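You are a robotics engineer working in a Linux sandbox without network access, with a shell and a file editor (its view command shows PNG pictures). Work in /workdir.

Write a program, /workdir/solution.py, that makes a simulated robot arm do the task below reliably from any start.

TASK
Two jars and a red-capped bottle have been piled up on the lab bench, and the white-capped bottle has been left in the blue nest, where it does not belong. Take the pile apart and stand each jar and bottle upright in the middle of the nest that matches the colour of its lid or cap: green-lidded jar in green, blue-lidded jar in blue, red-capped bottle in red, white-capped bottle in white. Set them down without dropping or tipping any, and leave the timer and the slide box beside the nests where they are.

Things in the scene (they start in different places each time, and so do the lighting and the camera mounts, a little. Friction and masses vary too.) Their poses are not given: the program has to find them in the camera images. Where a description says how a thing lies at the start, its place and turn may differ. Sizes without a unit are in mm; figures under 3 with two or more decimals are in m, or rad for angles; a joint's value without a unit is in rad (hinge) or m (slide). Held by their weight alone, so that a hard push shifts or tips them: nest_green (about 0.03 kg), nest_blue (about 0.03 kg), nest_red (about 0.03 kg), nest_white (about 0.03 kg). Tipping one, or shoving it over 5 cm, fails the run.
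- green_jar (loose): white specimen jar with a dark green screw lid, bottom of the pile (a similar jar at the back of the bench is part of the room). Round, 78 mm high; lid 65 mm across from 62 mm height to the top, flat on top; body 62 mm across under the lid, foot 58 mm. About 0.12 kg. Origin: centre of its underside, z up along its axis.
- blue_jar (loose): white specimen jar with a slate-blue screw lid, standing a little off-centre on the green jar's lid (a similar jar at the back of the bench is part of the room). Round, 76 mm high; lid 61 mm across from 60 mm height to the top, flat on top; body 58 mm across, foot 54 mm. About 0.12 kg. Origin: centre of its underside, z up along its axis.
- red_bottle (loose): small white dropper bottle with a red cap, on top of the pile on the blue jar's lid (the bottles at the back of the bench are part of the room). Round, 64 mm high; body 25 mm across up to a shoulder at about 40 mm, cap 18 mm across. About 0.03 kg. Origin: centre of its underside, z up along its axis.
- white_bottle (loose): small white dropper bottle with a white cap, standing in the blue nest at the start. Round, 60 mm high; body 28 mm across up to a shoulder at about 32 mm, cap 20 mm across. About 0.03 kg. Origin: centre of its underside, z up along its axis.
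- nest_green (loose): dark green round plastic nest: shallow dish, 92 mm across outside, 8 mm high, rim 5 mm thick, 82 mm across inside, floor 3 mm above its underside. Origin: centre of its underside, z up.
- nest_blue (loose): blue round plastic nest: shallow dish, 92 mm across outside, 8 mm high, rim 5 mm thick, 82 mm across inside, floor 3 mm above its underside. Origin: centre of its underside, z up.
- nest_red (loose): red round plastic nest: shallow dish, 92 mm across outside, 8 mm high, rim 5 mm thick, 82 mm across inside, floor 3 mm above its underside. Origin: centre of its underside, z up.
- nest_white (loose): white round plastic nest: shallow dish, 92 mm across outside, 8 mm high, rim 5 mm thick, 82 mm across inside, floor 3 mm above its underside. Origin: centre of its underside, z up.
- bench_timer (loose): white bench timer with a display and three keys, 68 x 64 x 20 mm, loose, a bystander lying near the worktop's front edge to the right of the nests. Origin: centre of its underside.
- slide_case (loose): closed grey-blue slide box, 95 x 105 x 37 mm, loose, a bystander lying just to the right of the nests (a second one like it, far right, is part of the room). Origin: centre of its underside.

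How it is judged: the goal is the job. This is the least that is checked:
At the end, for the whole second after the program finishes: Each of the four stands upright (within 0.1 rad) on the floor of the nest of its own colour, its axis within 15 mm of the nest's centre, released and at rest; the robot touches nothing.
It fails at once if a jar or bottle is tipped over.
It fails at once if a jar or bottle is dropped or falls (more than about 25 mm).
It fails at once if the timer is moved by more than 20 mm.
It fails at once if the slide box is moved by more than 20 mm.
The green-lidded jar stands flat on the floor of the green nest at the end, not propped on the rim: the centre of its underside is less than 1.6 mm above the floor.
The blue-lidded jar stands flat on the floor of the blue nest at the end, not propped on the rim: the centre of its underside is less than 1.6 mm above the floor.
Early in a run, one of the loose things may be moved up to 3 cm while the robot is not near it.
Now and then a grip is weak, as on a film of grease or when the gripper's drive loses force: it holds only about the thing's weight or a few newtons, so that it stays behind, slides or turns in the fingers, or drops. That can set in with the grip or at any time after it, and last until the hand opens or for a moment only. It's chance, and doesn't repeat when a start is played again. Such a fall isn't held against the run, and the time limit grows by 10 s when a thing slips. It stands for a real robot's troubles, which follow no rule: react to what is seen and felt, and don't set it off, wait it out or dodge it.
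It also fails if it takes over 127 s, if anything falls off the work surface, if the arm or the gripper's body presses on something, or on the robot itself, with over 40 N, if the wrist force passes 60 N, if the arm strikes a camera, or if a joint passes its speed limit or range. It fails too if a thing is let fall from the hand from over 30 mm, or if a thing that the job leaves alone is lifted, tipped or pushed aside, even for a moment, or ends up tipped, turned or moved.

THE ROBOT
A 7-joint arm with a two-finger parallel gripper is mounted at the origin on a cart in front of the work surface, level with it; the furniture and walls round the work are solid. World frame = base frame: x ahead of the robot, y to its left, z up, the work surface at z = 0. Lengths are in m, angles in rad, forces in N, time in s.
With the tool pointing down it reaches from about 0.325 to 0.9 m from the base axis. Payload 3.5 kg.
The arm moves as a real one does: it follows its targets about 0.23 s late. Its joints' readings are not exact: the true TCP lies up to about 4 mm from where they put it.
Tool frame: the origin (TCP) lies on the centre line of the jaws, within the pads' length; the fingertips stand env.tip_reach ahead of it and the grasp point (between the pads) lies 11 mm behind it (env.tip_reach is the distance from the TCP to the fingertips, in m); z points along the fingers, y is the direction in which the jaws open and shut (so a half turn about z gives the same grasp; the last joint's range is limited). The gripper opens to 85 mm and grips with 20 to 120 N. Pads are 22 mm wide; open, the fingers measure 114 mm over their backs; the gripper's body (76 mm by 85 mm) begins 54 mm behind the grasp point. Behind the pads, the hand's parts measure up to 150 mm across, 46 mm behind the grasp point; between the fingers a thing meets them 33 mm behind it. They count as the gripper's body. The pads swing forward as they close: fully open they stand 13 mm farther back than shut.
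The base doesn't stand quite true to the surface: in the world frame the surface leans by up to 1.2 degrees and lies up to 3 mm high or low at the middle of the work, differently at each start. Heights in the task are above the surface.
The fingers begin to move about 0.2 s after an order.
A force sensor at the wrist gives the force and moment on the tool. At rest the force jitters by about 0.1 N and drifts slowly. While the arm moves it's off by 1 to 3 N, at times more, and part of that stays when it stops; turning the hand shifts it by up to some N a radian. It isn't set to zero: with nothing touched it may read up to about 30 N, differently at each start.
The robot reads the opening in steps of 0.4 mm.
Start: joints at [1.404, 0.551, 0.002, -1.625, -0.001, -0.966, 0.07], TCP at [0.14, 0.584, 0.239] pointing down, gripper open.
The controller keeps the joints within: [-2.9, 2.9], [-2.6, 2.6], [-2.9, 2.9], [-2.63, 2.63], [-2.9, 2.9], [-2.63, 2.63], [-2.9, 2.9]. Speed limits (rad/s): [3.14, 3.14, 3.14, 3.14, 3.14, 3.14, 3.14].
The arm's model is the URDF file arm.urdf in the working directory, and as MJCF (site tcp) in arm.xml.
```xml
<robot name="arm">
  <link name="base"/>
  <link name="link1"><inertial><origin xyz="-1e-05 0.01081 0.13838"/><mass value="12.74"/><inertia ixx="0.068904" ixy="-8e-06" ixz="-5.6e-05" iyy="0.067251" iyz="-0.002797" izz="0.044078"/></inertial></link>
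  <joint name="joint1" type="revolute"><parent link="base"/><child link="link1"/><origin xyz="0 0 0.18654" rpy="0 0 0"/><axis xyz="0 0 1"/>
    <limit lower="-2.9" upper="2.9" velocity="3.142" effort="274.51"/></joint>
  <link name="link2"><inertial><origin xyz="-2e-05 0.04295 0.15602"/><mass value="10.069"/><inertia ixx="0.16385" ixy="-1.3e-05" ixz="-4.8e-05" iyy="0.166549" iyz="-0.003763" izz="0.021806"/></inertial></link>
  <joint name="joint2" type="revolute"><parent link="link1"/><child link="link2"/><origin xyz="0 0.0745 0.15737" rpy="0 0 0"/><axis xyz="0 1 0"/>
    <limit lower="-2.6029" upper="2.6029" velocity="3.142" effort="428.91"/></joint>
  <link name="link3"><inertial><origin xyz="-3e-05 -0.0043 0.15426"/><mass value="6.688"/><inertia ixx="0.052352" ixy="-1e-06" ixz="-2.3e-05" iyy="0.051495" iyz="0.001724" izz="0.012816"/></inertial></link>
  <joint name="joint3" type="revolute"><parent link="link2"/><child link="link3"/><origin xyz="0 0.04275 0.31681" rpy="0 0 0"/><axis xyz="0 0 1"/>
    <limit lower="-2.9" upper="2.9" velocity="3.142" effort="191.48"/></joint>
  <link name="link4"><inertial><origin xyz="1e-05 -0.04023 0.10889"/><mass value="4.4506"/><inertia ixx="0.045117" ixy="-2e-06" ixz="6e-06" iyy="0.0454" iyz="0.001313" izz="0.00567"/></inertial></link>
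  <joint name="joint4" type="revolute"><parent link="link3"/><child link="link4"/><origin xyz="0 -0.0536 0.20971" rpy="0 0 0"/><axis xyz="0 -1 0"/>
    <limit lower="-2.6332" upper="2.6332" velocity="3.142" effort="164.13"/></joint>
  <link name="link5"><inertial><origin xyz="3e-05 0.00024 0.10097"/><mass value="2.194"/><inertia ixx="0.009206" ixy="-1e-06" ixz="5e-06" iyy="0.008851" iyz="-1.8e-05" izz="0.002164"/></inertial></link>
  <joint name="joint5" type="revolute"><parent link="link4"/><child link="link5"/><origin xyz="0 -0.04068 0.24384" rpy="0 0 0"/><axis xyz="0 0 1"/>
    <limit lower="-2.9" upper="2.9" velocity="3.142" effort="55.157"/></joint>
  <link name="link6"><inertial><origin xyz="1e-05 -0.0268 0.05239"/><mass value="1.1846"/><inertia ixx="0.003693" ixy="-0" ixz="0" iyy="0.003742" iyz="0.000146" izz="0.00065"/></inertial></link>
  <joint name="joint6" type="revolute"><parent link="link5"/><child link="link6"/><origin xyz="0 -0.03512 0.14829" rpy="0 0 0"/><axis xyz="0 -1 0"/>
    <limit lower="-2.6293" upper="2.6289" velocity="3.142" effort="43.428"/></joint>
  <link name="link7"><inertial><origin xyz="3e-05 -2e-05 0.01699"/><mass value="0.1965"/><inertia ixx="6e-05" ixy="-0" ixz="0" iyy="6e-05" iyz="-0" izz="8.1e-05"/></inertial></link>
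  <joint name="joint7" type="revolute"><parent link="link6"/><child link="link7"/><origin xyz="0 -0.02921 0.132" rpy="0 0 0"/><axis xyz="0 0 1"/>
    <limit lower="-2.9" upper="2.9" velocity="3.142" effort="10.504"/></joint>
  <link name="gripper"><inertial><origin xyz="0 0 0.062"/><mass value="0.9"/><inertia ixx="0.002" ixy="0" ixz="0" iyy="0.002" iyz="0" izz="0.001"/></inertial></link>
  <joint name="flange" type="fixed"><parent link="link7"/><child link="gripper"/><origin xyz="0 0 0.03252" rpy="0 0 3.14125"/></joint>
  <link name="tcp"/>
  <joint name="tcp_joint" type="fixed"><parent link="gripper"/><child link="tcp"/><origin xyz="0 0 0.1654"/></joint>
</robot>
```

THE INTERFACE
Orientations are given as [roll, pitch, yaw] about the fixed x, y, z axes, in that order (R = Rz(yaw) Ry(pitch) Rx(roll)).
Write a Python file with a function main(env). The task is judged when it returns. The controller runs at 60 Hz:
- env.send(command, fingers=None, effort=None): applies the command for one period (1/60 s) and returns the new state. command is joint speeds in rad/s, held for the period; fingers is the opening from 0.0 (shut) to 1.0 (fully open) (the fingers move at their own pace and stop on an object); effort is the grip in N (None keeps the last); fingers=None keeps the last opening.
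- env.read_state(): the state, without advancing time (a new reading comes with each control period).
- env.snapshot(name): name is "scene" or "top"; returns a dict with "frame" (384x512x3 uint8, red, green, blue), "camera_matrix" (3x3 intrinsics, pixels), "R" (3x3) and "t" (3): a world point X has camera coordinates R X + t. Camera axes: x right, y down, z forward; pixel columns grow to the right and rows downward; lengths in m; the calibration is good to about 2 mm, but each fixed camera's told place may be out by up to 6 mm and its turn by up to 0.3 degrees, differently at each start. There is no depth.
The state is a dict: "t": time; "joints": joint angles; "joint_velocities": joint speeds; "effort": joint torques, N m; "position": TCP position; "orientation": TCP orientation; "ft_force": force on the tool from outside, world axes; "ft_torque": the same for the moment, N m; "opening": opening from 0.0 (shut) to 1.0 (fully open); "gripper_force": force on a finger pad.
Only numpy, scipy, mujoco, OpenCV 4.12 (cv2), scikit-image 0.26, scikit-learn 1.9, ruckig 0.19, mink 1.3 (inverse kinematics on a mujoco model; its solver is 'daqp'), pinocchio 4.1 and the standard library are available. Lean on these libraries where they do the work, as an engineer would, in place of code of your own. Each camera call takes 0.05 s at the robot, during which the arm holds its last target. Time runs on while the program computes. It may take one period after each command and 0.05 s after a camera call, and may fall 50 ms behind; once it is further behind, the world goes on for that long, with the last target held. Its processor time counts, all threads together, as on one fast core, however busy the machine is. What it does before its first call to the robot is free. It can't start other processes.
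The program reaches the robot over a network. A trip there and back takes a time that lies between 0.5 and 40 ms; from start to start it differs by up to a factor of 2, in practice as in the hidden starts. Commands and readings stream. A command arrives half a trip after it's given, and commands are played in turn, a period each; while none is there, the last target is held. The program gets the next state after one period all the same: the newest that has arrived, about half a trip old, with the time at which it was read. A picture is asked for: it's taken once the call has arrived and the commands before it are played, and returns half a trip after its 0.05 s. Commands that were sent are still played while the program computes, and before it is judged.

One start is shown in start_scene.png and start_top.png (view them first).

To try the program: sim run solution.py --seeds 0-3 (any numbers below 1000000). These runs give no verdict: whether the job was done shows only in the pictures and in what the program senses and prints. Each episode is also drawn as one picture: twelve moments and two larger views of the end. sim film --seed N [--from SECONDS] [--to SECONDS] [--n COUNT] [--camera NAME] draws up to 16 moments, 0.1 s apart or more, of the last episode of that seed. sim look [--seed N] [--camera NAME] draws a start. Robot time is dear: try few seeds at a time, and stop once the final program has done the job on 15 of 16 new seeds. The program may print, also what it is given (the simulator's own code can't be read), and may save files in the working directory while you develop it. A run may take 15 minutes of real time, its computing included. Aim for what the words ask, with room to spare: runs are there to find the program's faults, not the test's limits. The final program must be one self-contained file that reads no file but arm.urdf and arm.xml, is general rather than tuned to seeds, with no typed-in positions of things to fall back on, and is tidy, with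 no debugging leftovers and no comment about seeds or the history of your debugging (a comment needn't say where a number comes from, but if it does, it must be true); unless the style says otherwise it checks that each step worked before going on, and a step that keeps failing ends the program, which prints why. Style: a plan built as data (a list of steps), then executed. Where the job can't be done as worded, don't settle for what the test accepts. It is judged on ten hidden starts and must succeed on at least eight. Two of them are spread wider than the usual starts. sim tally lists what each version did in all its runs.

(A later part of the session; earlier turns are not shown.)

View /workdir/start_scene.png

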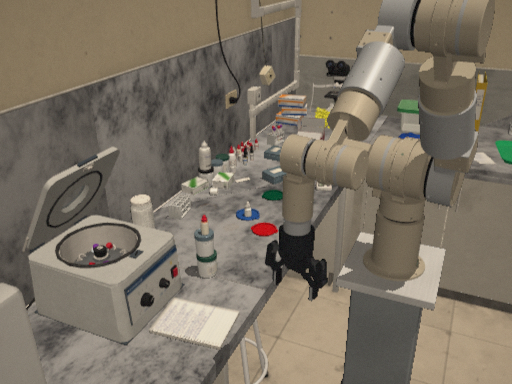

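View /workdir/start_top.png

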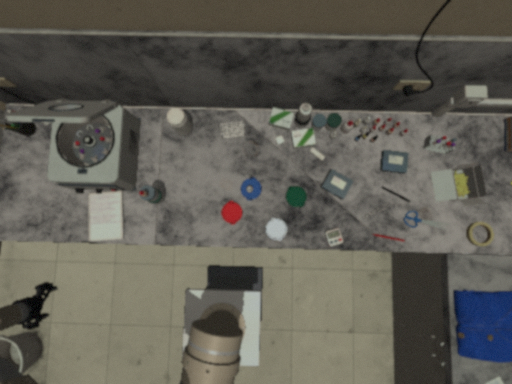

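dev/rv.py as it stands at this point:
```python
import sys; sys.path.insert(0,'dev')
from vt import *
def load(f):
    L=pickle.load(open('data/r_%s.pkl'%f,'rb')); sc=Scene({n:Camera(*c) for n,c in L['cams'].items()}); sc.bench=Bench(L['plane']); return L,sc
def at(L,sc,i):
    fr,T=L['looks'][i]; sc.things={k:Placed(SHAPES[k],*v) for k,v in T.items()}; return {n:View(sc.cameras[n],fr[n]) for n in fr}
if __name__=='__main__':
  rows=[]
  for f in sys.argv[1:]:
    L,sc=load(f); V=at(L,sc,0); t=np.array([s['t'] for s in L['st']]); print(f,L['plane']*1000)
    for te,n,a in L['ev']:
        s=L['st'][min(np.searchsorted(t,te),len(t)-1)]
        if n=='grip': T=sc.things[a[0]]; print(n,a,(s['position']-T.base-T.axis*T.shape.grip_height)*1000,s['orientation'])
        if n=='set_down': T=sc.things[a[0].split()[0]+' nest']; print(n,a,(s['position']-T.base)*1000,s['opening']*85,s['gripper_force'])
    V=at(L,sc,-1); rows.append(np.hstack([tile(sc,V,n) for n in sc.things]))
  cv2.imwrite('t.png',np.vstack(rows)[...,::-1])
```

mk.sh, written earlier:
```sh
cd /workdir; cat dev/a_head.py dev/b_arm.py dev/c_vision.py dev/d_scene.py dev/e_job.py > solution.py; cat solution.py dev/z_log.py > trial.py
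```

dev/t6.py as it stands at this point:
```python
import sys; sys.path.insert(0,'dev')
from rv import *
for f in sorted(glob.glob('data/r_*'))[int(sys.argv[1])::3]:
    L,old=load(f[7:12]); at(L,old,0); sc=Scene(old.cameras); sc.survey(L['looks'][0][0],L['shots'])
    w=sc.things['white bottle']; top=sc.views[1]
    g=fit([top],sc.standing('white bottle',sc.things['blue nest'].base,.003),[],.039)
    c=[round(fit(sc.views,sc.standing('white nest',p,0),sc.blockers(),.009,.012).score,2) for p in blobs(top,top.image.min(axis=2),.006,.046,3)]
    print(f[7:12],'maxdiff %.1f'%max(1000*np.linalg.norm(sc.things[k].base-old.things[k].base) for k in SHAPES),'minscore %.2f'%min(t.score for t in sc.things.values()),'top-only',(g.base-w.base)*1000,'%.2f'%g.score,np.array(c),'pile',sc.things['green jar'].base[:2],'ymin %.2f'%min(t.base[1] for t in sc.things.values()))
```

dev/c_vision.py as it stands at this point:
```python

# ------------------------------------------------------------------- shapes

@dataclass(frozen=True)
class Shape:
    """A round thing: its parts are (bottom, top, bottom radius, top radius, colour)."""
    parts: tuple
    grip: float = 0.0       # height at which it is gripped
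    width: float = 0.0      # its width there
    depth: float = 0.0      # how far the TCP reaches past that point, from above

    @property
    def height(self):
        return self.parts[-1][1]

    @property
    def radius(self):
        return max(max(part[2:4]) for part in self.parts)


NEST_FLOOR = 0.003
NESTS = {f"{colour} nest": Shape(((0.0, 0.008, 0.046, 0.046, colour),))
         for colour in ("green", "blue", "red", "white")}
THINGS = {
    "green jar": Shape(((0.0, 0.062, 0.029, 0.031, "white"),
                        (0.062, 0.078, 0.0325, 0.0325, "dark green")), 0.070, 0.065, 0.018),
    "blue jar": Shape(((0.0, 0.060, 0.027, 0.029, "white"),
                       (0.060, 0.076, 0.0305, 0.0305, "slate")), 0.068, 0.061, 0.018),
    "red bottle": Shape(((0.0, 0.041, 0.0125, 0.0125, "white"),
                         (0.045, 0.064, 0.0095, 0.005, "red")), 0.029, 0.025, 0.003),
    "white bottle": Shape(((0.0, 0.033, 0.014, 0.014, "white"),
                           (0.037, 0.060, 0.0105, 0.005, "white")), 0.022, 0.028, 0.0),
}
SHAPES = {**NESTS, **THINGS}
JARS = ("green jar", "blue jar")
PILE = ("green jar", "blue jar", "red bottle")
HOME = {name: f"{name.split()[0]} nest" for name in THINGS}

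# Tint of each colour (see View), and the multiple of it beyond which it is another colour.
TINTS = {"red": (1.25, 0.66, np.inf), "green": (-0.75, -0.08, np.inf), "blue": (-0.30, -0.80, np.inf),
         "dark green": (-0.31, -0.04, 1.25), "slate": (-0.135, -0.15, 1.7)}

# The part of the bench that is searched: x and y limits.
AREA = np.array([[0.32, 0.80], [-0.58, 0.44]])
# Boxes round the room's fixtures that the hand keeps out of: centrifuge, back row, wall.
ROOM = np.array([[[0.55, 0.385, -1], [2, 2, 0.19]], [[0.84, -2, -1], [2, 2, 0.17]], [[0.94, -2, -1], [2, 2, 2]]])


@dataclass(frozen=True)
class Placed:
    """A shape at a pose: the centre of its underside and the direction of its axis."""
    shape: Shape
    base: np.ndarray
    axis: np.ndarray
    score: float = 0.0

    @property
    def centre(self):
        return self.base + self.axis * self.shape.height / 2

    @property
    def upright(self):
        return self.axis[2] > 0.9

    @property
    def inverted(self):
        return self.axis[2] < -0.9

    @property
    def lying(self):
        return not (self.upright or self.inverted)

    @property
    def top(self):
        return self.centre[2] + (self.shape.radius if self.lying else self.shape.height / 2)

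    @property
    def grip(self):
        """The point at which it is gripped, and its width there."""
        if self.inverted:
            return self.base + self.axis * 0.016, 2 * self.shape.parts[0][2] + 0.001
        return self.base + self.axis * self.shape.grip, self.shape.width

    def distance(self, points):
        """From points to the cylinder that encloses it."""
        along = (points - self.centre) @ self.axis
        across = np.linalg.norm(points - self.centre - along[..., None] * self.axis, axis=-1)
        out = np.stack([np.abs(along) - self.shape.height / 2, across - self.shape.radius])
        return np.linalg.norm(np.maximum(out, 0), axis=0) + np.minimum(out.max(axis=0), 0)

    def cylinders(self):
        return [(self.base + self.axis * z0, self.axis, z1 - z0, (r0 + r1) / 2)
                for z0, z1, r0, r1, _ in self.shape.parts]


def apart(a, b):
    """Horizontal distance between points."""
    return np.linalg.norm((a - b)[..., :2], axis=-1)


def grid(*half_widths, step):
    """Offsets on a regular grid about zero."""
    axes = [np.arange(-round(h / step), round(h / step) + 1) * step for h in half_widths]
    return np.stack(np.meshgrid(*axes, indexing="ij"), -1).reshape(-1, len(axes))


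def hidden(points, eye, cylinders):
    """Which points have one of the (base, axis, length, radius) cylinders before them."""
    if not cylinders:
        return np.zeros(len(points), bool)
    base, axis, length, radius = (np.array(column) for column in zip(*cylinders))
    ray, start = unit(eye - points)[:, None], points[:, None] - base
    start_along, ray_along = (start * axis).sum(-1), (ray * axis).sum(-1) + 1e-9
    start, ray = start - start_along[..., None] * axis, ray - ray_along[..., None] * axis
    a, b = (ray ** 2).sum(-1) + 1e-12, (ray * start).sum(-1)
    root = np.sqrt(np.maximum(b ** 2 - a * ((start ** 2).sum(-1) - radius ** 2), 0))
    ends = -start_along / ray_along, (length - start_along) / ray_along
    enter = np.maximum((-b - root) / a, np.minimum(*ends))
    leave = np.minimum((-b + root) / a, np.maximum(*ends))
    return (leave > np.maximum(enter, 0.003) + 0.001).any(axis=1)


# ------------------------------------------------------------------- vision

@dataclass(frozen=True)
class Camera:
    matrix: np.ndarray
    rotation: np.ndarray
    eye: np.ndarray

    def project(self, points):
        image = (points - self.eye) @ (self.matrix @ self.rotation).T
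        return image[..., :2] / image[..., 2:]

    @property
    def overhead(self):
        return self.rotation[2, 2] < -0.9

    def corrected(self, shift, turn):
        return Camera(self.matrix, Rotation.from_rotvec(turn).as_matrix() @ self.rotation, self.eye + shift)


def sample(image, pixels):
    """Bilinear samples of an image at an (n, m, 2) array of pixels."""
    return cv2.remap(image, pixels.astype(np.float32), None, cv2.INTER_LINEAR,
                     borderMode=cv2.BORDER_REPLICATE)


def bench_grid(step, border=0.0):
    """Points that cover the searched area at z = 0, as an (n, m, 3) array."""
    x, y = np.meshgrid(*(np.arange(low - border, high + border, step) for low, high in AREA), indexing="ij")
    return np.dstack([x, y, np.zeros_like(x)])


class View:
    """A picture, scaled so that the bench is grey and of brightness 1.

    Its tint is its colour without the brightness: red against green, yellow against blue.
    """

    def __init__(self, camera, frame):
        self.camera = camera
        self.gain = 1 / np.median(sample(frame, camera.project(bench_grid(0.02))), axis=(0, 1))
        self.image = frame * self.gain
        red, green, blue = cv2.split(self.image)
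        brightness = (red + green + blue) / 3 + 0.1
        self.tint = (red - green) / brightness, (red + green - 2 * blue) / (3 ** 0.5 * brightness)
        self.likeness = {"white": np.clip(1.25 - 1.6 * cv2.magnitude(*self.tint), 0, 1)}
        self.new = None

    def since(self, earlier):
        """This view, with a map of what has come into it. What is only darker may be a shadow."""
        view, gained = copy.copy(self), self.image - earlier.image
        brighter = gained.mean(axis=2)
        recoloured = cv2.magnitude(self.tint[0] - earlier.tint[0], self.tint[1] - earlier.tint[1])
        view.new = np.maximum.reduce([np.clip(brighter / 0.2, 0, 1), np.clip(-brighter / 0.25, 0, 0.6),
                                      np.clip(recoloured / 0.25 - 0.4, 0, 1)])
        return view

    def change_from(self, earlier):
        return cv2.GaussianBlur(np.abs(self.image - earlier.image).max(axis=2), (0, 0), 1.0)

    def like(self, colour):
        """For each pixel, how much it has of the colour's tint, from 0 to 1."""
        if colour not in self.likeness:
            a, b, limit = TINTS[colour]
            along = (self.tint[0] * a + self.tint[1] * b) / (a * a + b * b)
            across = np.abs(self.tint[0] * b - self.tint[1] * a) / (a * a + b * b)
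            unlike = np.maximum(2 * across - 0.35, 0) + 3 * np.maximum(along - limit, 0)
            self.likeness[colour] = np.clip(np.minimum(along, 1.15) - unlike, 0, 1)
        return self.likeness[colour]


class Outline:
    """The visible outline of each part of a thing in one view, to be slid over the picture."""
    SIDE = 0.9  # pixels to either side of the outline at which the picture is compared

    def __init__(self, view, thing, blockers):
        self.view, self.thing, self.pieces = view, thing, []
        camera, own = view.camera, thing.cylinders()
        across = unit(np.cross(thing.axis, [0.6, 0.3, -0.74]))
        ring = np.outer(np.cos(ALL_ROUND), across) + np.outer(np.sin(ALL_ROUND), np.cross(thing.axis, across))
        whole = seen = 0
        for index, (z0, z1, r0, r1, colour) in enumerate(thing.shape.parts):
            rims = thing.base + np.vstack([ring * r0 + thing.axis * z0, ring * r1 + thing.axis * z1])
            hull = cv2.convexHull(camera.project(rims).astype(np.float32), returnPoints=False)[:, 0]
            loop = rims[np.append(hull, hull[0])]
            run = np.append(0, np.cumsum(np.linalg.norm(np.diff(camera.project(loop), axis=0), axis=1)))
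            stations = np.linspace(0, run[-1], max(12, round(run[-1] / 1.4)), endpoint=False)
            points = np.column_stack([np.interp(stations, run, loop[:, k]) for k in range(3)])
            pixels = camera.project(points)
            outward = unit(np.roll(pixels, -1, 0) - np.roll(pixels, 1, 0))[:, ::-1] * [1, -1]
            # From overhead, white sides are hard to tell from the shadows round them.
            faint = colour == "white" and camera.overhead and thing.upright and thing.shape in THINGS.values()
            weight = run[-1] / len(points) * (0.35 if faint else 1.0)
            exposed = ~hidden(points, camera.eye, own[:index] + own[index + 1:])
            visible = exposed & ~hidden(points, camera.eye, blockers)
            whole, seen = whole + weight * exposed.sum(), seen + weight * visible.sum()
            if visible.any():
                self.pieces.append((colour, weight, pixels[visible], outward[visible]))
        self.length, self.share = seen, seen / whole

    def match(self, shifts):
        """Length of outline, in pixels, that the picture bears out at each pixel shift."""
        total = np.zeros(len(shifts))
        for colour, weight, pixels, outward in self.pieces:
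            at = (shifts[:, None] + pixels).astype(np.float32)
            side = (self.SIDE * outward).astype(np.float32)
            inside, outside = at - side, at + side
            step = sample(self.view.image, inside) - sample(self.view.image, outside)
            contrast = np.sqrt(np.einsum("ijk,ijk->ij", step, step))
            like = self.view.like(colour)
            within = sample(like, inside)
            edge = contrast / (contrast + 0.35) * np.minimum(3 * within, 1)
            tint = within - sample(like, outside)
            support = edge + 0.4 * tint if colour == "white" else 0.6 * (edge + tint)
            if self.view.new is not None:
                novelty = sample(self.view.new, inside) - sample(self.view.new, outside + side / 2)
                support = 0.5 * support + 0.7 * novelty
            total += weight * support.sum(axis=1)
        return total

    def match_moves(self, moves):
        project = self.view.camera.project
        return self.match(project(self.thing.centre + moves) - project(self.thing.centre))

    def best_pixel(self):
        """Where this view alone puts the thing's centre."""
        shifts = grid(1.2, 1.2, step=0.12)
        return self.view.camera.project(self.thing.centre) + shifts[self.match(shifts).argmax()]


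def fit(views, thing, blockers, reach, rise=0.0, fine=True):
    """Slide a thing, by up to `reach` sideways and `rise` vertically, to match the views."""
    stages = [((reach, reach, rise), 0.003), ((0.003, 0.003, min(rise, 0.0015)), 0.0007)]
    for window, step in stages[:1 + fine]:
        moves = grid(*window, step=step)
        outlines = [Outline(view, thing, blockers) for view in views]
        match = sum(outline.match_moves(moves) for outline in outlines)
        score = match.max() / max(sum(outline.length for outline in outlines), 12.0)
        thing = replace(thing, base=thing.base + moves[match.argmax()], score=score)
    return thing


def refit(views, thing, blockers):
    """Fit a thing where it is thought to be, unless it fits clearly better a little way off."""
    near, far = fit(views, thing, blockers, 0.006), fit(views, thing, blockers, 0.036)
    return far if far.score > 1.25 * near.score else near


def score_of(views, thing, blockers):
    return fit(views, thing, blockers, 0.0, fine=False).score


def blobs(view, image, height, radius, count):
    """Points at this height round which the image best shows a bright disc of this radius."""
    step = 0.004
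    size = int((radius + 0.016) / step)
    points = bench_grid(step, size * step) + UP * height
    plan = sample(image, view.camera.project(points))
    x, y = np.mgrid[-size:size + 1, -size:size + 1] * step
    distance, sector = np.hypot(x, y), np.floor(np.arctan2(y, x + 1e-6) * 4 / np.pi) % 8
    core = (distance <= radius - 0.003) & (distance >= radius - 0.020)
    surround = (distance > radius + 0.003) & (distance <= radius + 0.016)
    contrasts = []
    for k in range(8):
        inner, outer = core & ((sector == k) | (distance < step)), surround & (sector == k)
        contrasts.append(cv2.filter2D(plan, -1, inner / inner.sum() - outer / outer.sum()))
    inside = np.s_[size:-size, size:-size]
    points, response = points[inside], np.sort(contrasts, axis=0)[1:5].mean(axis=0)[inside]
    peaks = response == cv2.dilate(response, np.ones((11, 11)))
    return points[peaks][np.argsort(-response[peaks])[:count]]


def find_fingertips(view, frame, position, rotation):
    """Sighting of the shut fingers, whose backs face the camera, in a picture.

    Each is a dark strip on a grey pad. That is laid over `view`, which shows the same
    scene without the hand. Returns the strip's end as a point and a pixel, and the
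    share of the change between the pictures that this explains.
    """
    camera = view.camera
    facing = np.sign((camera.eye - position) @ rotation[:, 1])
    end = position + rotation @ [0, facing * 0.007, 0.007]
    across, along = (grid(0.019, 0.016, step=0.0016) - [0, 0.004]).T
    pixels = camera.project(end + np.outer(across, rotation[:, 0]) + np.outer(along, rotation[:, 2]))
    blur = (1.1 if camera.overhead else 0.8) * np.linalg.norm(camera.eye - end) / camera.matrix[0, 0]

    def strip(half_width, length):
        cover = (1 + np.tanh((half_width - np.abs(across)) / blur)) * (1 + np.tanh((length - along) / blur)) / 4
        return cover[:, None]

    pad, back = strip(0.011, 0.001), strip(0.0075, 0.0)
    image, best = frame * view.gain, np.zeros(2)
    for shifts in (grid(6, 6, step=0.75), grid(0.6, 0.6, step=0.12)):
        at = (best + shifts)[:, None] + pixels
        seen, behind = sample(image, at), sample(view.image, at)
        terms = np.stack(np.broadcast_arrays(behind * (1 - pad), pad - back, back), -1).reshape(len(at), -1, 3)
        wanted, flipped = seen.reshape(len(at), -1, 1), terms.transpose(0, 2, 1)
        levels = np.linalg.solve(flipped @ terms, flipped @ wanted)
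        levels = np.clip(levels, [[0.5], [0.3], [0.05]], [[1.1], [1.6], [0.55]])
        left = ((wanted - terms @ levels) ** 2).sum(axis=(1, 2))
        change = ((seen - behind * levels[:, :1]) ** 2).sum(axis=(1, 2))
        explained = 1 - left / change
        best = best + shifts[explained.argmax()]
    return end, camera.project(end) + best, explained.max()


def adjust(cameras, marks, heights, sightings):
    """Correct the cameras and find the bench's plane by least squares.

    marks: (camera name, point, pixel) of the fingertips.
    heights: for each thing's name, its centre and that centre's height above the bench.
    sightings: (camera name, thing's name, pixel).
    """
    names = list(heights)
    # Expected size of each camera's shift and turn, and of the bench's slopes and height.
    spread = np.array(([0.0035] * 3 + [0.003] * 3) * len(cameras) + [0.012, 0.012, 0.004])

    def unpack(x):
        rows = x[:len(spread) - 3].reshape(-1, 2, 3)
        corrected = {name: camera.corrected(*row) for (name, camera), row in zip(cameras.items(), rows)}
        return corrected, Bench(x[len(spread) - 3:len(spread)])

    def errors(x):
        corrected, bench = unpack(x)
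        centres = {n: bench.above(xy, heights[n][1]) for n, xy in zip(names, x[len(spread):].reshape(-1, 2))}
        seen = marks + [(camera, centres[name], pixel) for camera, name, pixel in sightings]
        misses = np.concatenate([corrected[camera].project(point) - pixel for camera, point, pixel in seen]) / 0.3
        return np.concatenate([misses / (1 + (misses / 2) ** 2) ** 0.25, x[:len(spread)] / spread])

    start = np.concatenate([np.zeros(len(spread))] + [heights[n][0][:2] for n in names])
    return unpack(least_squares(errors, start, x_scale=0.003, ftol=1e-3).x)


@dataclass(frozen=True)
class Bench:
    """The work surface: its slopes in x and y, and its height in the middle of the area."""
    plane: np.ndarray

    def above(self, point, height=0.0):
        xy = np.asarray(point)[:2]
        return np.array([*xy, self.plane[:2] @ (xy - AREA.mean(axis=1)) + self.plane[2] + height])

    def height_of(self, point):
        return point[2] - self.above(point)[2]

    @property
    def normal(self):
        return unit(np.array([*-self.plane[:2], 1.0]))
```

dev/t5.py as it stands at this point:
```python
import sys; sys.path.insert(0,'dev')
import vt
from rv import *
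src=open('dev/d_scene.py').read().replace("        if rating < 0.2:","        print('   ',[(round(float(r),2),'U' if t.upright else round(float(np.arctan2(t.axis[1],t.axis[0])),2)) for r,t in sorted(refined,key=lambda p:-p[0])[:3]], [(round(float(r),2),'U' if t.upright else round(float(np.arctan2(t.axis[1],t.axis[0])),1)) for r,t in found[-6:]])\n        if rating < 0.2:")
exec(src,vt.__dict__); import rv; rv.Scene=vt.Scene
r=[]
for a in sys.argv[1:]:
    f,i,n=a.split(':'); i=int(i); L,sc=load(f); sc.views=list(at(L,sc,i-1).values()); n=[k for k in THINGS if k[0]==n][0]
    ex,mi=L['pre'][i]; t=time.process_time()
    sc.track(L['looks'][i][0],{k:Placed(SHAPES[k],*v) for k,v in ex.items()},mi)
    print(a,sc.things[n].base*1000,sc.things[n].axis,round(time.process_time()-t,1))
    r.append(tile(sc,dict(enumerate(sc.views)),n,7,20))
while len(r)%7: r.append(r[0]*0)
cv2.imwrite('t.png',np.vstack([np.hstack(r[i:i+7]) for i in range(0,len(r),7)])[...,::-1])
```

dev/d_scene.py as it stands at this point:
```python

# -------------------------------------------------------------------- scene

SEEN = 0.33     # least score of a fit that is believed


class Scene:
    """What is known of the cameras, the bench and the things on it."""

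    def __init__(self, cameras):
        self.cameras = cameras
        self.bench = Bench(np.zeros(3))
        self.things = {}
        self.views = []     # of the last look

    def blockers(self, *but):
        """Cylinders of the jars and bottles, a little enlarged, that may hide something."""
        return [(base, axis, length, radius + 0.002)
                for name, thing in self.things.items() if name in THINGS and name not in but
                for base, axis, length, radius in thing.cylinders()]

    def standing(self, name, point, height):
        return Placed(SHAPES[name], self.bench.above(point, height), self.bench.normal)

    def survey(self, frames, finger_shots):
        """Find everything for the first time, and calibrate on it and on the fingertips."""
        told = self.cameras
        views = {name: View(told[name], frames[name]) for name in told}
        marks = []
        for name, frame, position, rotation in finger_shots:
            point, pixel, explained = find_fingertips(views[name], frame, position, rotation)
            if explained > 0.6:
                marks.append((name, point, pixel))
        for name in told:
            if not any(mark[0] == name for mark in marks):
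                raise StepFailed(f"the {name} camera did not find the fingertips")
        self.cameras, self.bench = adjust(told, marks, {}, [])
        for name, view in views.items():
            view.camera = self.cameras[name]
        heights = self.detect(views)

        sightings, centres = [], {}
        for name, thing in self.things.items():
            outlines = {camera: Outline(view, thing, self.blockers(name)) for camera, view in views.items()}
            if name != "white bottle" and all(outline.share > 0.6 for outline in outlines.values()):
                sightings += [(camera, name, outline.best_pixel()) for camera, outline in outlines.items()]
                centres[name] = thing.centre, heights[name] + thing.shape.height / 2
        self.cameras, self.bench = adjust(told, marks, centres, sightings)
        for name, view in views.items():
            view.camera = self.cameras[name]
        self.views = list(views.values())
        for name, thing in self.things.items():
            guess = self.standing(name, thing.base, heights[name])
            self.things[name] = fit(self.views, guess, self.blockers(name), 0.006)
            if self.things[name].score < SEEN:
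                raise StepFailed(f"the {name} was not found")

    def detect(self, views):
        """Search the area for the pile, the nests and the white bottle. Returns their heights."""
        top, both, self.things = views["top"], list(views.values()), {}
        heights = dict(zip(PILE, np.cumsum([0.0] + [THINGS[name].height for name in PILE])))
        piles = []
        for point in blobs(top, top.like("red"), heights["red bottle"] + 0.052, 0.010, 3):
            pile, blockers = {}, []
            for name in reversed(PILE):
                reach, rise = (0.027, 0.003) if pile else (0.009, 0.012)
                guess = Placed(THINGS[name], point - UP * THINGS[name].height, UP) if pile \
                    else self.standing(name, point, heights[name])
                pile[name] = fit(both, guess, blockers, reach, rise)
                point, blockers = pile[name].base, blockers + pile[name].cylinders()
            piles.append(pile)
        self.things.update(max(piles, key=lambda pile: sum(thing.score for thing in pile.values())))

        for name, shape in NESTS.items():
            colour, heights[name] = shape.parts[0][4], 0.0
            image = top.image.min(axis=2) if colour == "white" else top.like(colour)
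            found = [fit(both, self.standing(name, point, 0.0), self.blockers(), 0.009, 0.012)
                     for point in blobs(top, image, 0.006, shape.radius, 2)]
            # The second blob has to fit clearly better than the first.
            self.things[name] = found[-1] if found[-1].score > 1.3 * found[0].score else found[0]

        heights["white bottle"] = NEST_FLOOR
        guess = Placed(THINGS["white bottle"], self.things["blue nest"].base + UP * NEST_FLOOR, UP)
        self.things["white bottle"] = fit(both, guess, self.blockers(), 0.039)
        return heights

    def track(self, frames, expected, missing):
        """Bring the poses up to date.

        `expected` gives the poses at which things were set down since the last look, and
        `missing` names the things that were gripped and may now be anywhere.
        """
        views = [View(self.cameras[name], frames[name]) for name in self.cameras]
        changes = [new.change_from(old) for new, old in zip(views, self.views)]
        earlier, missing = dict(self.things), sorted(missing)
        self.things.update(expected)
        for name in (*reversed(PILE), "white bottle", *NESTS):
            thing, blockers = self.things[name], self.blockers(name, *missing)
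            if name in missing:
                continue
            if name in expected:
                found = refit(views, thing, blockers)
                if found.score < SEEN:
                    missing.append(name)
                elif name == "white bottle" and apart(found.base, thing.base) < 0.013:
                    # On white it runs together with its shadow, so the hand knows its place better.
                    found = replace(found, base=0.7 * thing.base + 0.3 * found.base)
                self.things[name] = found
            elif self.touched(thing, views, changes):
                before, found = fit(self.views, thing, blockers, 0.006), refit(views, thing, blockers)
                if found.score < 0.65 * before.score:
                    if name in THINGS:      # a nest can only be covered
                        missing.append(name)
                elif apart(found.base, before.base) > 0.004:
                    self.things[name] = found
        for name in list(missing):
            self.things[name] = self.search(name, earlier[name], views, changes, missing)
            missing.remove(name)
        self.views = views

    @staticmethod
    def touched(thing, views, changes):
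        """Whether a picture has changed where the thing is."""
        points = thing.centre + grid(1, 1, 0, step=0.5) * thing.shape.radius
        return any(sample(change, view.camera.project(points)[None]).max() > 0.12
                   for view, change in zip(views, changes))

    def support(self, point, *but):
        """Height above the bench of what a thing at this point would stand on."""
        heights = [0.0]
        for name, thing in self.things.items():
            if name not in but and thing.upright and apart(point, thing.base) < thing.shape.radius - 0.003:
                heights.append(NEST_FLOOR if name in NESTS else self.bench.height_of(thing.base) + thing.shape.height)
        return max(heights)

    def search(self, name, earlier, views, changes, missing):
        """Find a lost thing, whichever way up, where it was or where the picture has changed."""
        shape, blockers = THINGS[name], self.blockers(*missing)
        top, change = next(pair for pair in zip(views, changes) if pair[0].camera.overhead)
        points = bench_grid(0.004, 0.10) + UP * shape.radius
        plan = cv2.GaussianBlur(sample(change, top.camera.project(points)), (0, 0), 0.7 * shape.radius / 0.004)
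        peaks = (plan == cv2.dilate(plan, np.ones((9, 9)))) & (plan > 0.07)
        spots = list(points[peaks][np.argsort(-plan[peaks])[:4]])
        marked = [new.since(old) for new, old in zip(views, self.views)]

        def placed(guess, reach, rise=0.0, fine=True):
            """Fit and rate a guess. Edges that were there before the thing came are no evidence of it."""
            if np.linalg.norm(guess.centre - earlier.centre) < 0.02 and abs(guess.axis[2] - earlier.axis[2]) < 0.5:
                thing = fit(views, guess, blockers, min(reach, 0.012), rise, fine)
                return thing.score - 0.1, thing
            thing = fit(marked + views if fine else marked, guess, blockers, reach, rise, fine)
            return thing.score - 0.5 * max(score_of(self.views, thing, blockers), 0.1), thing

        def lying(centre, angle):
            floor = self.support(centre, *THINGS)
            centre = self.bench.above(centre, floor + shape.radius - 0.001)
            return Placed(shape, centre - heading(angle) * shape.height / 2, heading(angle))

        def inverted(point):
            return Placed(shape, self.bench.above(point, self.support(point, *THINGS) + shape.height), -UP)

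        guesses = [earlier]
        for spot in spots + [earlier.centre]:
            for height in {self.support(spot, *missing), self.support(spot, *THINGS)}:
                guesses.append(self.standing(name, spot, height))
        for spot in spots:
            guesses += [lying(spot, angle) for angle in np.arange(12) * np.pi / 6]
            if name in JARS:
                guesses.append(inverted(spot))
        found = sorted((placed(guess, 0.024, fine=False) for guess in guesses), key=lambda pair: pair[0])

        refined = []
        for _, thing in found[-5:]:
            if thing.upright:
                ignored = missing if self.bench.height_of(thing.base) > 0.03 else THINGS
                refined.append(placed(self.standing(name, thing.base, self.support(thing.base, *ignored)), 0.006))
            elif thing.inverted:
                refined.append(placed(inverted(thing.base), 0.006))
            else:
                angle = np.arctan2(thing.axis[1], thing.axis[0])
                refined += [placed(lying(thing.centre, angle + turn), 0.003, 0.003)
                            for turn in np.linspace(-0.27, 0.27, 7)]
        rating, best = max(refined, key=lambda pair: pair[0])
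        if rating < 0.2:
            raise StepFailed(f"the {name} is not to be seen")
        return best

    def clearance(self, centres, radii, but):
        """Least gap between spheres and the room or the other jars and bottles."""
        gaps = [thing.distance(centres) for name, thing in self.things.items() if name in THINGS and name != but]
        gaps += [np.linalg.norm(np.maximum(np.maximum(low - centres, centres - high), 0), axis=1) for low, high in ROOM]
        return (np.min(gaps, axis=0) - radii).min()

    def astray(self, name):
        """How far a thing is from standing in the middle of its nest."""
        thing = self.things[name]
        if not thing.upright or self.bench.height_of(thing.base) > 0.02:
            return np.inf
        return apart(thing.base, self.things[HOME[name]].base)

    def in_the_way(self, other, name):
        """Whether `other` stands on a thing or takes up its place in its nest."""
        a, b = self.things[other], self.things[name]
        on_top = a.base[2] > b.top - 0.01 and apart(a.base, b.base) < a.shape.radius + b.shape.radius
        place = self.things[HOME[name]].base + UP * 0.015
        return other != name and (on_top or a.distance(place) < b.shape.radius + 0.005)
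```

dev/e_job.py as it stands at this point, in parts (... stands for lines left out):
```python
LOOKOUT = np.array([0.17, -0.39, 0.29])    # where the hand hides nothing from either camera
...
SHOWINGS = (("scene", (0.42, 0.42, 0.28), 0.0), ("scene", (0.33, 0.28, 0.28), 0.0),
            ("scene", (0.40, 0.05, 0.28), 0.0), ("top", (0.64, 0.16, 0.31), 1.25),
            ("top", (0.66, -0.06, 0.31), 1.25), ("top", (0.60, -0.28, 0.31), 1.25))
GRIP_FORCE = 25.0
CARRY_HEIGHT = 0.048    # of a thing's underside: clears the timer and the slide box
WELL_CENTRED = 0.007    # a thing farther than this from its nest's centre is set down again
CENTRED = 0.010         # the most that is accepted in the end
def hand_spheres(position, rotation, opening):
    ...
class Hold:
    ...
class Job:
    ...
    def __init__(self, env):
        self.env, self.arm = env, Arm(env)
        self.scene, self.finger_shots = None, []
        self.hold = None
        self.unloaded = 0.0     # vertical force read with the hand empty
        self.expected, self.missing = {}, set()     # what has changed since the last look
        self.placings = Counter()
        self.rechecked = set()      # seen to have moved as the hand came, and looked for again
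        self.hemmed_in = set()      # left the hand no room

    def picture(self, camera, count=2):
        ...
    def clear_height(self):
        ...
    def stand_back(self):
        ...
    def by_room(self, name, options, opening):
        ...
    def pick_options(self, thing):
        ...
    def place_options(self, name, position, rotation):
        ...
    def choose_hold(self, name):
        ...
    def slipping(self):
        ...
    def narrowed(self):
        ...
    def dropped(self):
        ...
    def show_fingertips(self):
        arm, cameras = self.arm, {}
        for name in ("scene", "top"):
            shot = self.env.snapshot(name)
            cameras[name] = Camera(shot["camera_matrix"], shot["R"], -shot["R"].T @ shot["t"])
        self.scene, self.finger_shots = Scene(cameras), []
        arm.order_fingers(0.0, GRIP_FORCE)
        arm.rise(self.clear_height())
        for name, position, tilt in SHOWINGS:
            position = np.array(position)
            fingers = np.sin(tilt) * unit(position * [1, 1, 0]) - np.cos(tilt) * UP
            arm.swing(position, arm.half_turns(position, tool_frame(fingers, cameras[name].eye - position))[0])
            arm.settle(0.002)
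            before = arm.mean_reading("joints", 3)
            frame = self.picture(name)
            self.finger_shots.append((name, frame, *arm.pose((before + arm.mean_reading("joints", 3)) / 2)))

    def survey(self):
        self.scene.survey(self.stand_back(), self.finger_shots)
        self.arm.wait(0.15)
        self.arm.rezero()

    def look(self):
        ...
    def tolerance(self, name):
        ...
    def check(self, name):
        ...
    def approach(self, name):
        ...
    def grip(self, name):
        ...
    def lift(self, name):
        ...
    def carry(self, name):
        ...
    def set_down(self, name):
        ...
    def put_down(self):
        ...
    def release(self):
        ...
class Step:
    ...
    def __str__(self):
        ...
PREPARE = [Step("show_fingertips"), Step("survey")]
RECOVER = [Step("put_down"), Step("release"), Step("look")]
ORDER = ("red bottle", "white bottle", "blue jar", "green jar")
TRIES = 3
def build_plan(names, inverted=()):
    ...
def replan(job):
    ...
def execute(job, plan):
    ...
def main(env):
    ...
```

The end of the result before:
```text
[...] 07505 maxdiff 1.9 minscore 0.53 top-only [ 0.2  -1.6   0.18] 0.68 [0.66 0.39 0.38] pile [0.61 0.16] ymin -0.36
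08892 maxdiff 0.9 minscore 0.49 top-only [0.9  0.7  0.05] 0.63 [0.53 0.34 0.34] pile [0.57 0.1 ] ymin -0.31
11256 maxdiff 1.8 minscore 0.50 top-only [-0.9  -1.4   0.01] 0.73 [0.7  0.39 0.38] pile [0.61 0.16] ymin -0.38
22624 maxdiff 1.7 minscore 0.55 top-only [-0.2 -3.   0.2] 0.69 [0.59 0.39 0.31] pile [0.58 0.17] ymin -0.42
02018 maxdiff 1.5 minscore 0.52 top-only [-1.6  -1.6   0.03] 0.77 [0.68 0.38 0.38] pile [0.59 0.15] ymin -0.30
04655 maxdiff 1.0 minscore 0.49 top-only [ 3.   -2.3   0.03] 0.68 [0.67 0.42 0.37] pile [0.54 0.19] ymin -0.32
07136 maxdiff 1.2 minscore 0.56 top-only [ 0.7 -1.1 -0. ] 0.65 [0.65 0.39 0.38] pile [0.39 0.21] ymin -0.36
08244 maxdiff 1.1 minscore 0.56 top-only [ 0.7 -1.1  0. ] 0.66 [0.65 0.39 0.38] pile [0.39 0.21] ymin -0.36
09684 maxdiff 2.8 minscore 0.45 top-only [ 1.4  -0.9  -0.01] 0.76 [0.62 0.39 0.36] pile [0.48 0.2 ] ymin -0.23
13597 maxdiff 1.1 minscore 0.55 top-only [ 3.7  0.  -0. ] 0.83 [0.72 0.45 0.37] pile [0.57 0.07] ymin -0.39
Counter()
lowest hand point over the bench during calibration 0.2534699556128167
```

```bash
cd /workdir; sim run solution.py --seeds 100-107
```

```text
seed 100: ran (69.18 s, 0.57 s of it while the program computed)
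  peaks (forces smoothed over 0.04 s; joint_speed as a share of its limit): {'wrist_N': 14.73, 'joint_speed': 0.58}
  printed:
    All four stand in their nests: red bottle 1.7 mm off centre, white bottle 0.4 mm off centre, blue jar 1.4 mm off centre, green jar 1.7 mm off centre
seed 101: ran (88.08 s, 0.65 s of it while the program computed)
  peaks (forces smoothed over 0.04 s; joint_speed as a share of its limit): {'wrist_N': 10.0, 'joint_speed': 0.58}
  printed:
    45.5 s: grip (blue jar) failed: the grip is weak
    53.8 s: grip (blue jar) failed: the grip is weak
    All four stand in their nests: red bottle 1.6 mm off centre, white bottle 0.5 mm off centre, blue jar 2.4 mm off centre, green jar 3.3 mm off centre
seed 102: ran (68.32 s, 0.59 s of it while the program computed)
  peaks (forces smoothed over 0.04 s; joint_speed as a share of its limit): {'wrist_N': 11.09, 'joint_speed': 0.58}
  printed:
    All four stand in their nests: red bottle 0.7 mm off centre, white bottle 0.7 mm off centre, blue jar 1.6 mm off centre, green jar 1.6 mm off centre
seed 103: ran (69.69 s, 0.63 s of it while the program computed)
  peaks (forces smoothed over 0.04 s; joint_speed as a share of its limit): {'wrist_N': 15.62, 'joint_speed': 0.57}
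  printed:
    All four stand in their nests: red bottle 4.4 mm off centre, white bottle 1.4 mm off centre, blue jar 2.5 mm off centre, green jar 2.3 mm off centre
seed 104: ran (86.16 s, 0.56 s of it while the program computed)
  peaks (forces smoothed over 0.04 s; joint_speed as a share of its limit): {'wrist_N': 16.69, 'joint_speed': 0.57}
  printed:
    46.0 s: grip (blue jar) failed: the grip is weak
    68.1 s: grip (green jar) failed: the grip is weak
    All four stand in their nests: red bottle 0.7 mm off centre, white bottle 1.8 mm off centre, blue jar 1.7 mm off centre, green jar 1.0 mm off centre
seed 105: ran (69.81 s, 0.58 s of it while the program computed)
  peaks (forces smoothed over 0.04 s; joint_speed as a share of its limit): {'wrist_N': 14.46, 'joint_speed': 0.57}
  printed:
    All four stand in their nests: red bottle 3.7 mm off centre, white bottle 0.5 mm off centre, blue jar 1.7 mm off centre, green jar 1.6 mm off centre
seed 106: ran (67.68 s, 0.62 s of it while the program computed)
  peaks (forces smoothed over 0.04 s; joint_speed as a share of its limit): {'wrist_N': 15.31, 'joint_speed': 0.57}
  printed:
    All four stand in their nests: red bottle 4.6 mm off centre, white bottle 0.9 mm off centre, blue jar 2.5 mm off centre, green jar 3.8 mm off centre
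seed 107: ran (69.3 s, 0.99 s of it while the program computed)
  peaks (forces smoothed over 0.04 s; joint_speed as a share of its limit): {'wrist_N': 11.45, 'joint_speed': 0.58}
  printed:
    All four stand in their nests: red bottle 2.7 mm off centre, white bottle 1.5 mm off centre, blue jar 1.6 mm off centre, green jar 1.0 mm off centre
seed 100 drawn, picture: /workdir/pics/film_52_100.png
seed 101 drawn, picture: /workdir/pics/film_52_101.png
seed 102 drawn, picture: /workdir/pics/film_52_102.png
seed 103 drawn, picture: /workdir/pics/film_52_103.png
seed 104 drawn, picture: /workdir/pics/film_52_104.png
seed 105 drawn, picture: /workdir/pics/film_52_105.png
seed 106 drawn, picture: /workdir/pics/film_52_106.png
seed 107 drawn, picture: /workdir/pics/film_52_107.png
8 run
```

```bash
cd /workdir; sim run trial.py --seeds 101 | grep -v drawn; cat > dev/ends.py <<'E'
import cv2,glob,sys,numpy as np
r=[]
for f in sys.argv[1:]:
    im=cv2.imread(f); a=im[675+130:675+300,170:440]; b=im[675+200:675+370,600+190:600+400]
    t=cv2.resize(np.hstack([a,b]),None,fx=2,fy=2,interpolation=cv2.INTER_CUBIC); cv2.putText(t,f[-7:-4],(5,25),0,.8,(0,255,255),2); r.append(t)
cv2.imwrite('t.png',np.vstack([np.hstack(r[i:i+2]) for i in range(0,len(r),2)]))
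E
python3 dev/ends.py pics/film_52_10*.png
```

View /workdir/t.png

```text
seed 101: ran (71.08 s, 0.64 s of it while the program computed)
  peaks (forces smoothed over 0.04 s; joint_speed as a share of its limit): {'wrist_N': 9.94, 'joint_speed': 0.58}
  printed:
    13.7 survey: rb 0.60 bj 0.62 gj 0.54 gn 0.65 bn 0.67 rn 0.81 wn 0.58 wb 0.71
    27.8 look: rb 0.58[0.0, -1.4, 0.0]
    40.5 look: wb 0.59[-0.2, 0.4, 0.0]
    54.2 look: bj 0.71[0.7, -1.6, 0.0]
    69.5 look: gj 0.58[1.4, -3.7, 0.0]
    All four stand in their nests: red bottle 1.4 mm off centre, white bottle 0.5 mm off centre, blue jar 1.7 mm off centre, green jar 4.0 mm off centre
    data/r_18759.pkl dz [1.6, 0.9, 4.4, -0.4]
1 run
```

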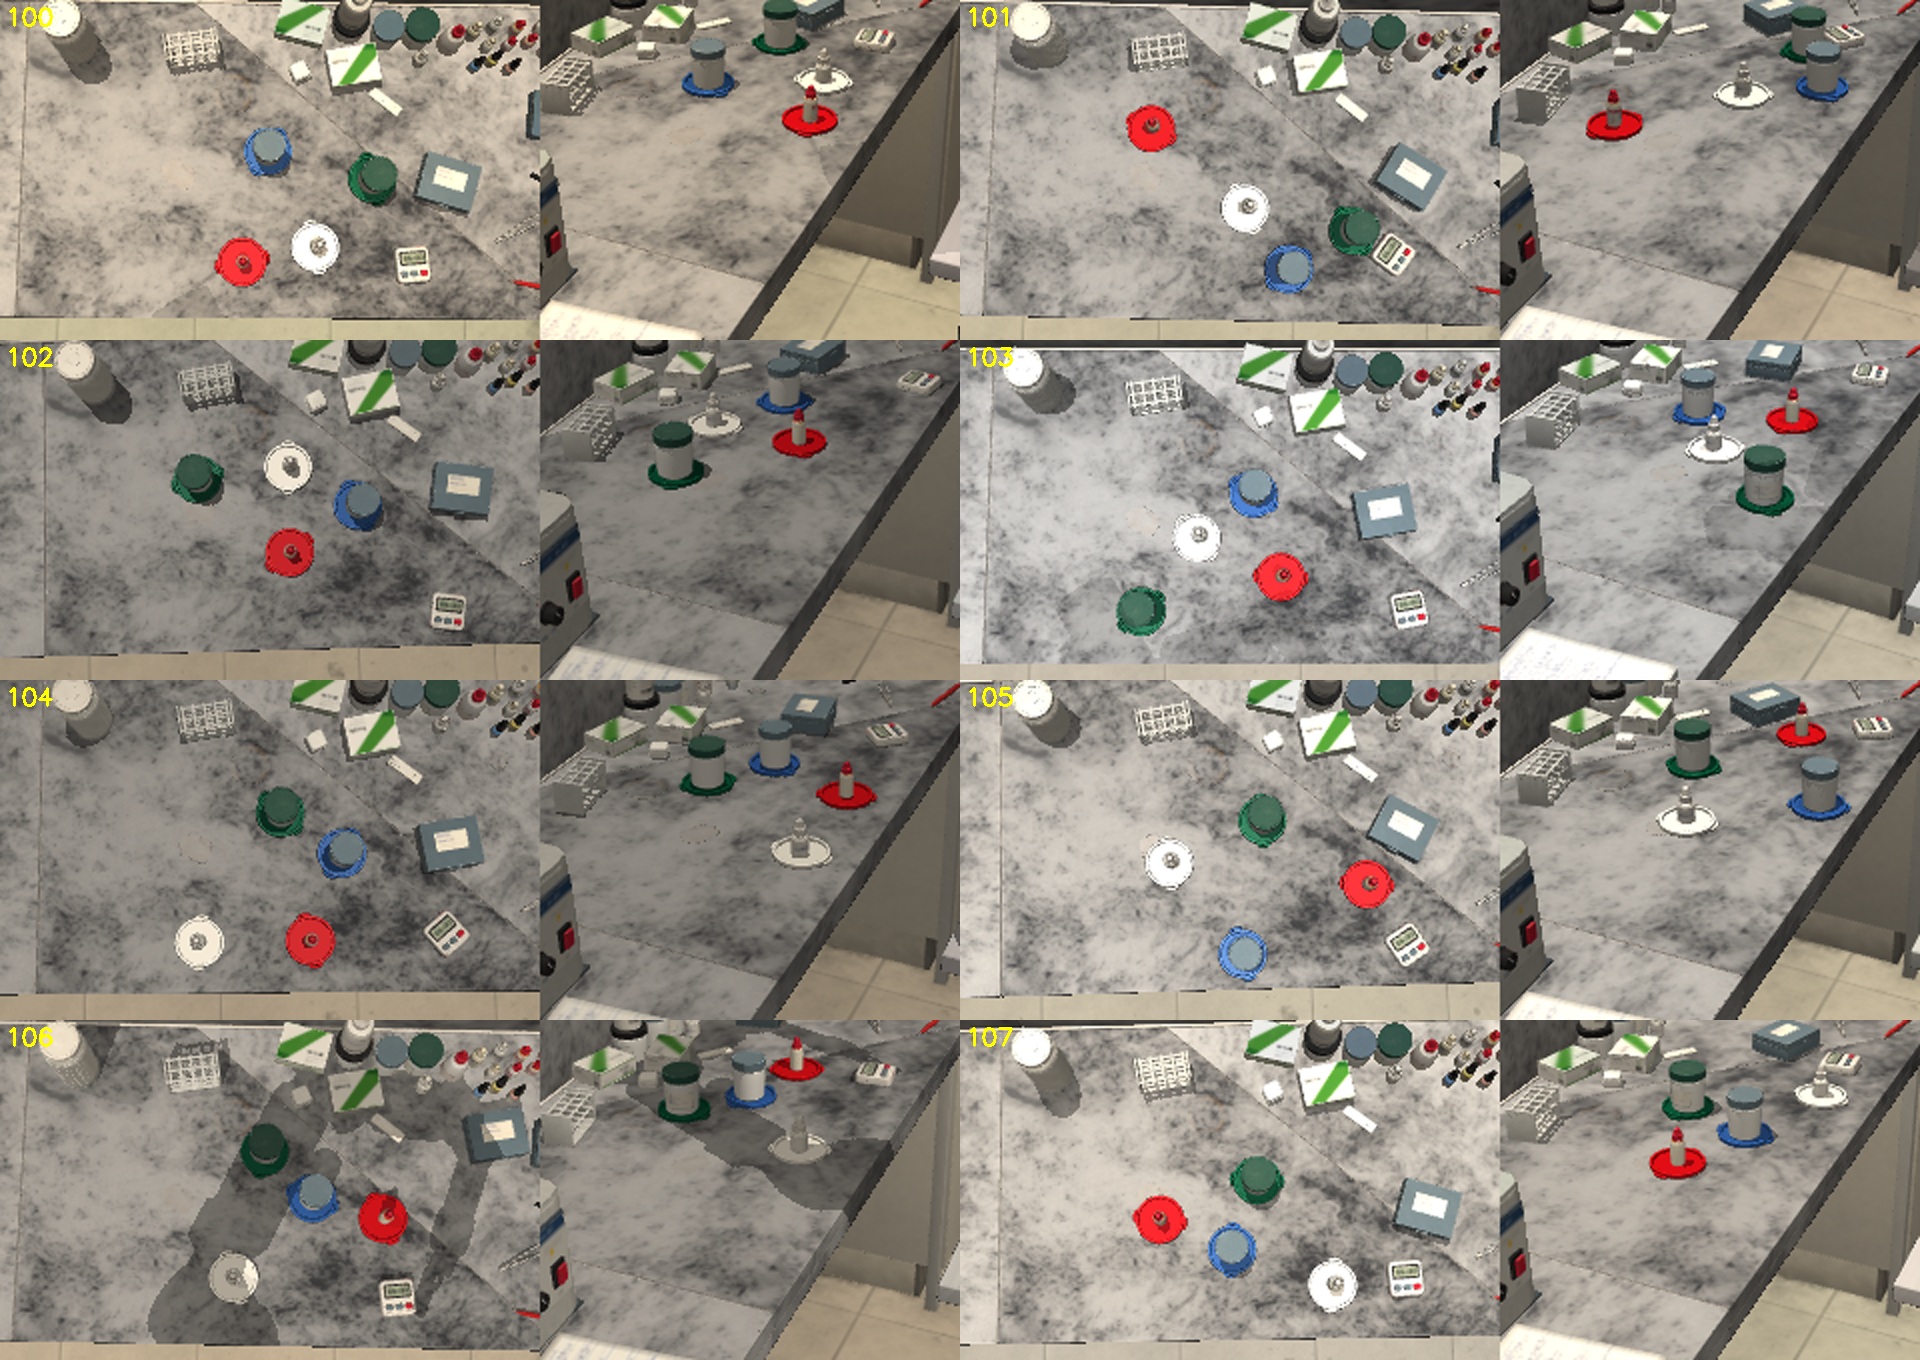

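```bash
cd /workdir; cat > dev/t7.py <<'E'
import sys,inspect; sys.path.insert(0,'dev')
from rv import *
rng=np.random.default_rng(int(sys.argv[1]))
for f in sorted(glob.glob('data/r_*'))[int(sys.argv[1])::4]:
    L,old=load(f[7:12])
    if not L['pics']: continue
    at(L,old,0); w=old.things['white nest'].base; out=[]
    for half in (.05,.065,.03):
        d=heading(rng.uniform(0,3.14)); n=np.cross(UP,d); c=w+n*rng.uniform(-.01,.01); fr={}
        for k,im in L['looks'][0][0].items():
            m=np.zeros(im.shape[:2],np.float32); P=np.array([c+d*a+n*b for a,b in((-.2,-half),(.2,-half),(.2,half),(-.2,half))])
            cv2.fillPoly(m,[np.round(old.cameras[k].project(P)).astype(np.int32)],1); fr[k]=im*(1-.45*cv2.GaussianBlur(m,(0,0),.8))[...,None]
        sc=Scene(old.cameras); args=(fr,L['shots'])+((L['pics'][1][2].astype(np.float32),) if len(inspect.signature(sc.survey).parameters)>2 else ())
        try: sc.survey(*args); out.append('%.0f/%.2f'%(max(1000*apart(sc.things[k].base,old.things[k].base) for k in SHAPES),sc.things['white nest'].score))
        except StepFailed as e: out.append(str(e))
    print(f[7:12],out)
E
export OMP_NUM_THREADS=1; t(){ for i in 0 1 2 3; do python3 dev/t7.py $i > /tmp/o$i & done; wait; cat /tmp/o[0123]; }; t; echo AFTER
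python3 - <<'E'
def rep(a,b):
    global s
    assert a in s,a
    s=s.replace(a,b)
p='dev/c_vision.py'; s=open(p).read()
rep('''"""Points at this height round which the image best shows a bright disc of this radius."""''','''"""(contrast, point) for the places at this height that look most like a bright disc of this radius."""''')
rep("    return points[peaks][np.argsort(-response[peaks])[:count]]","    return sorted(zip(response[peaks], points[peaks]), key=lambda pair: -pair[0])[:count]")
open(p,'w').write(s)
p='dev/d_scene.py'; s=open(p).read()
rep("def survey(self, frames, finger_shots):","def survey(self, frames, finger_shots, first_top):")
rep("heights = self.detect(views)",'heights = self.detect(views, View(self.cameras["top"], first_top))')
rep('''    def detect(self, views):
        """Search the area for the pile, the nests and the white bottle. Returns their heights."""''','''    def detect(self, views, first_top):
        """Search the area for the pile, the nests and the white bottle. Returns their heights.

        The arm's shadow may lie across a nest, so nests are also sought in `first_top`,
        an earlier view in which the arm stood elsewhere.
        """''')
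rep("for point in blobs(top, top.like","for _, point in blobs(top, top.like")
rep(s[s.index("            image = top.image.min"):s.index('\n        heights["white bottle"]')],'''            discs = []
            for view, reach in ((top, 0.009), (first_top, 0.036)):
                image = view.image.min(axis=2) if colour == "white" else view.like(colour)
                discs.append((*blobs(view, image, 0.006, shape.radius, 1)[0], reach))
            _, point, reach = discs[discs[1][0] > 1.3 * discs[0][0]]
            nearby = fit([top], self.standing(name, point, 0.0), self.blockers(), reach, fine=False)
            self.things[name] = fit(both, nearby, self.blockers(), 0.006, 0.012)
''')
rep("_, point, reach = discs[discs[1][0] > 1.3 * discs[0][0]]","_, point, reach = discs[1] if discs[1][0] > 1.3 * discs[0][0] else discs[0]")
open(p,'w').write(s)
p='dev/e_job.py'; s=open(p).read()
rep("self.scene, self.finger_shots = None, []","self.scene, self.finger_shots, self.first_top = None, [], None")
rep('''        self.scene, self.finger_shots = Scene(cameras), []
''','''        self.scene, self.finger_shots = Scene(cameras), []
        if self.first_top is None:
            self.first_top = self.picture("top", 1)
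''')
rep("self.stand_back(), self.finger_shots)","self.stand_back(), self.finger_shots, self.first_top)")
rep("TRIES = 3","TRIES = 5")
open(p,'w').write(s)
E
sh mk.sh; t
```

```text
00438 ['447/0.38', '122/0.45', '128/0.37']
03817 ['172/0.37', '1/0.48', '2/0.46']
11256 ['3/0.52', '2/0.57', '2/0.56']
22624 ['330/0.35', '330/0.35', '330/0.34']
04655 ['2/0.51', '2/0.53', '3/0.53']
07468 ['519/0.35', '519/0.35', '519/0.34']
08892 ['313/0.37', '313/0.37', '313/0.37']
13597 ['2/0.52', '2/0.59', '1/0.59']
04885 ['289/0.39', '1/0.47', '3/0.47']
07505 ['5/0.45', '1/0.50', '4/0.52']
09684 ['558/0.38', '2/0.47', '558/0.38']
18759 ['296/0.46', '296/0.45', '296/0.45']
03779 ['93/0.39', '3/0.41', '82/0.38']
05983 ['2/0.48', '2/0.55', '1/0.54']
08244 ['9/0.48', '2/0.51', '2/0.49']
10092 ['276/0.37', '107/0.46', '279/0.41']
20722 ['the white nest was not found', '375/0.37', '375/0.37']
AFTER
00438 ['1/0.40', '122/0.45', '2/0.42']
03817 ['1/0.45', '1/0.48', '5/0.46']
11256 ['3/0.52', '2/0.57', '2/0.56']
22624 ['8/0.39', '1/0.44', '1/0.46']
04655 ['4/0.51', '1/0.53', '3/0.53']
07468 ['7/0.40', '2/0.44', '2/0.44']
08892 ['3/0.38', '2/0.38', '2/0.38']
13597 ['2/0.52', '2/0.59', '1/0.59']
04885 ['2/0.43', '1/0.47', '4/0.47']
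07505 ['5/0.45', '1/0.50', '4/0.52']
09684 ['4/0.44', '2/0.47', '2/0.47']
18759 ['2/0.40', '1/0.44', '8/0.44']
03779 ['92/0.39', '3/0.41', '2/0.39']
05983 ['1/0.48', '2/0.55', '1/0.54']
08244 ['9/0.48', '2/0.51', '2/0.49']
10092 ['276/0.37', '107/0.46', '279/0.41']
20722 ['the white nest was not found', '375/0.37', '375/0.37']
```

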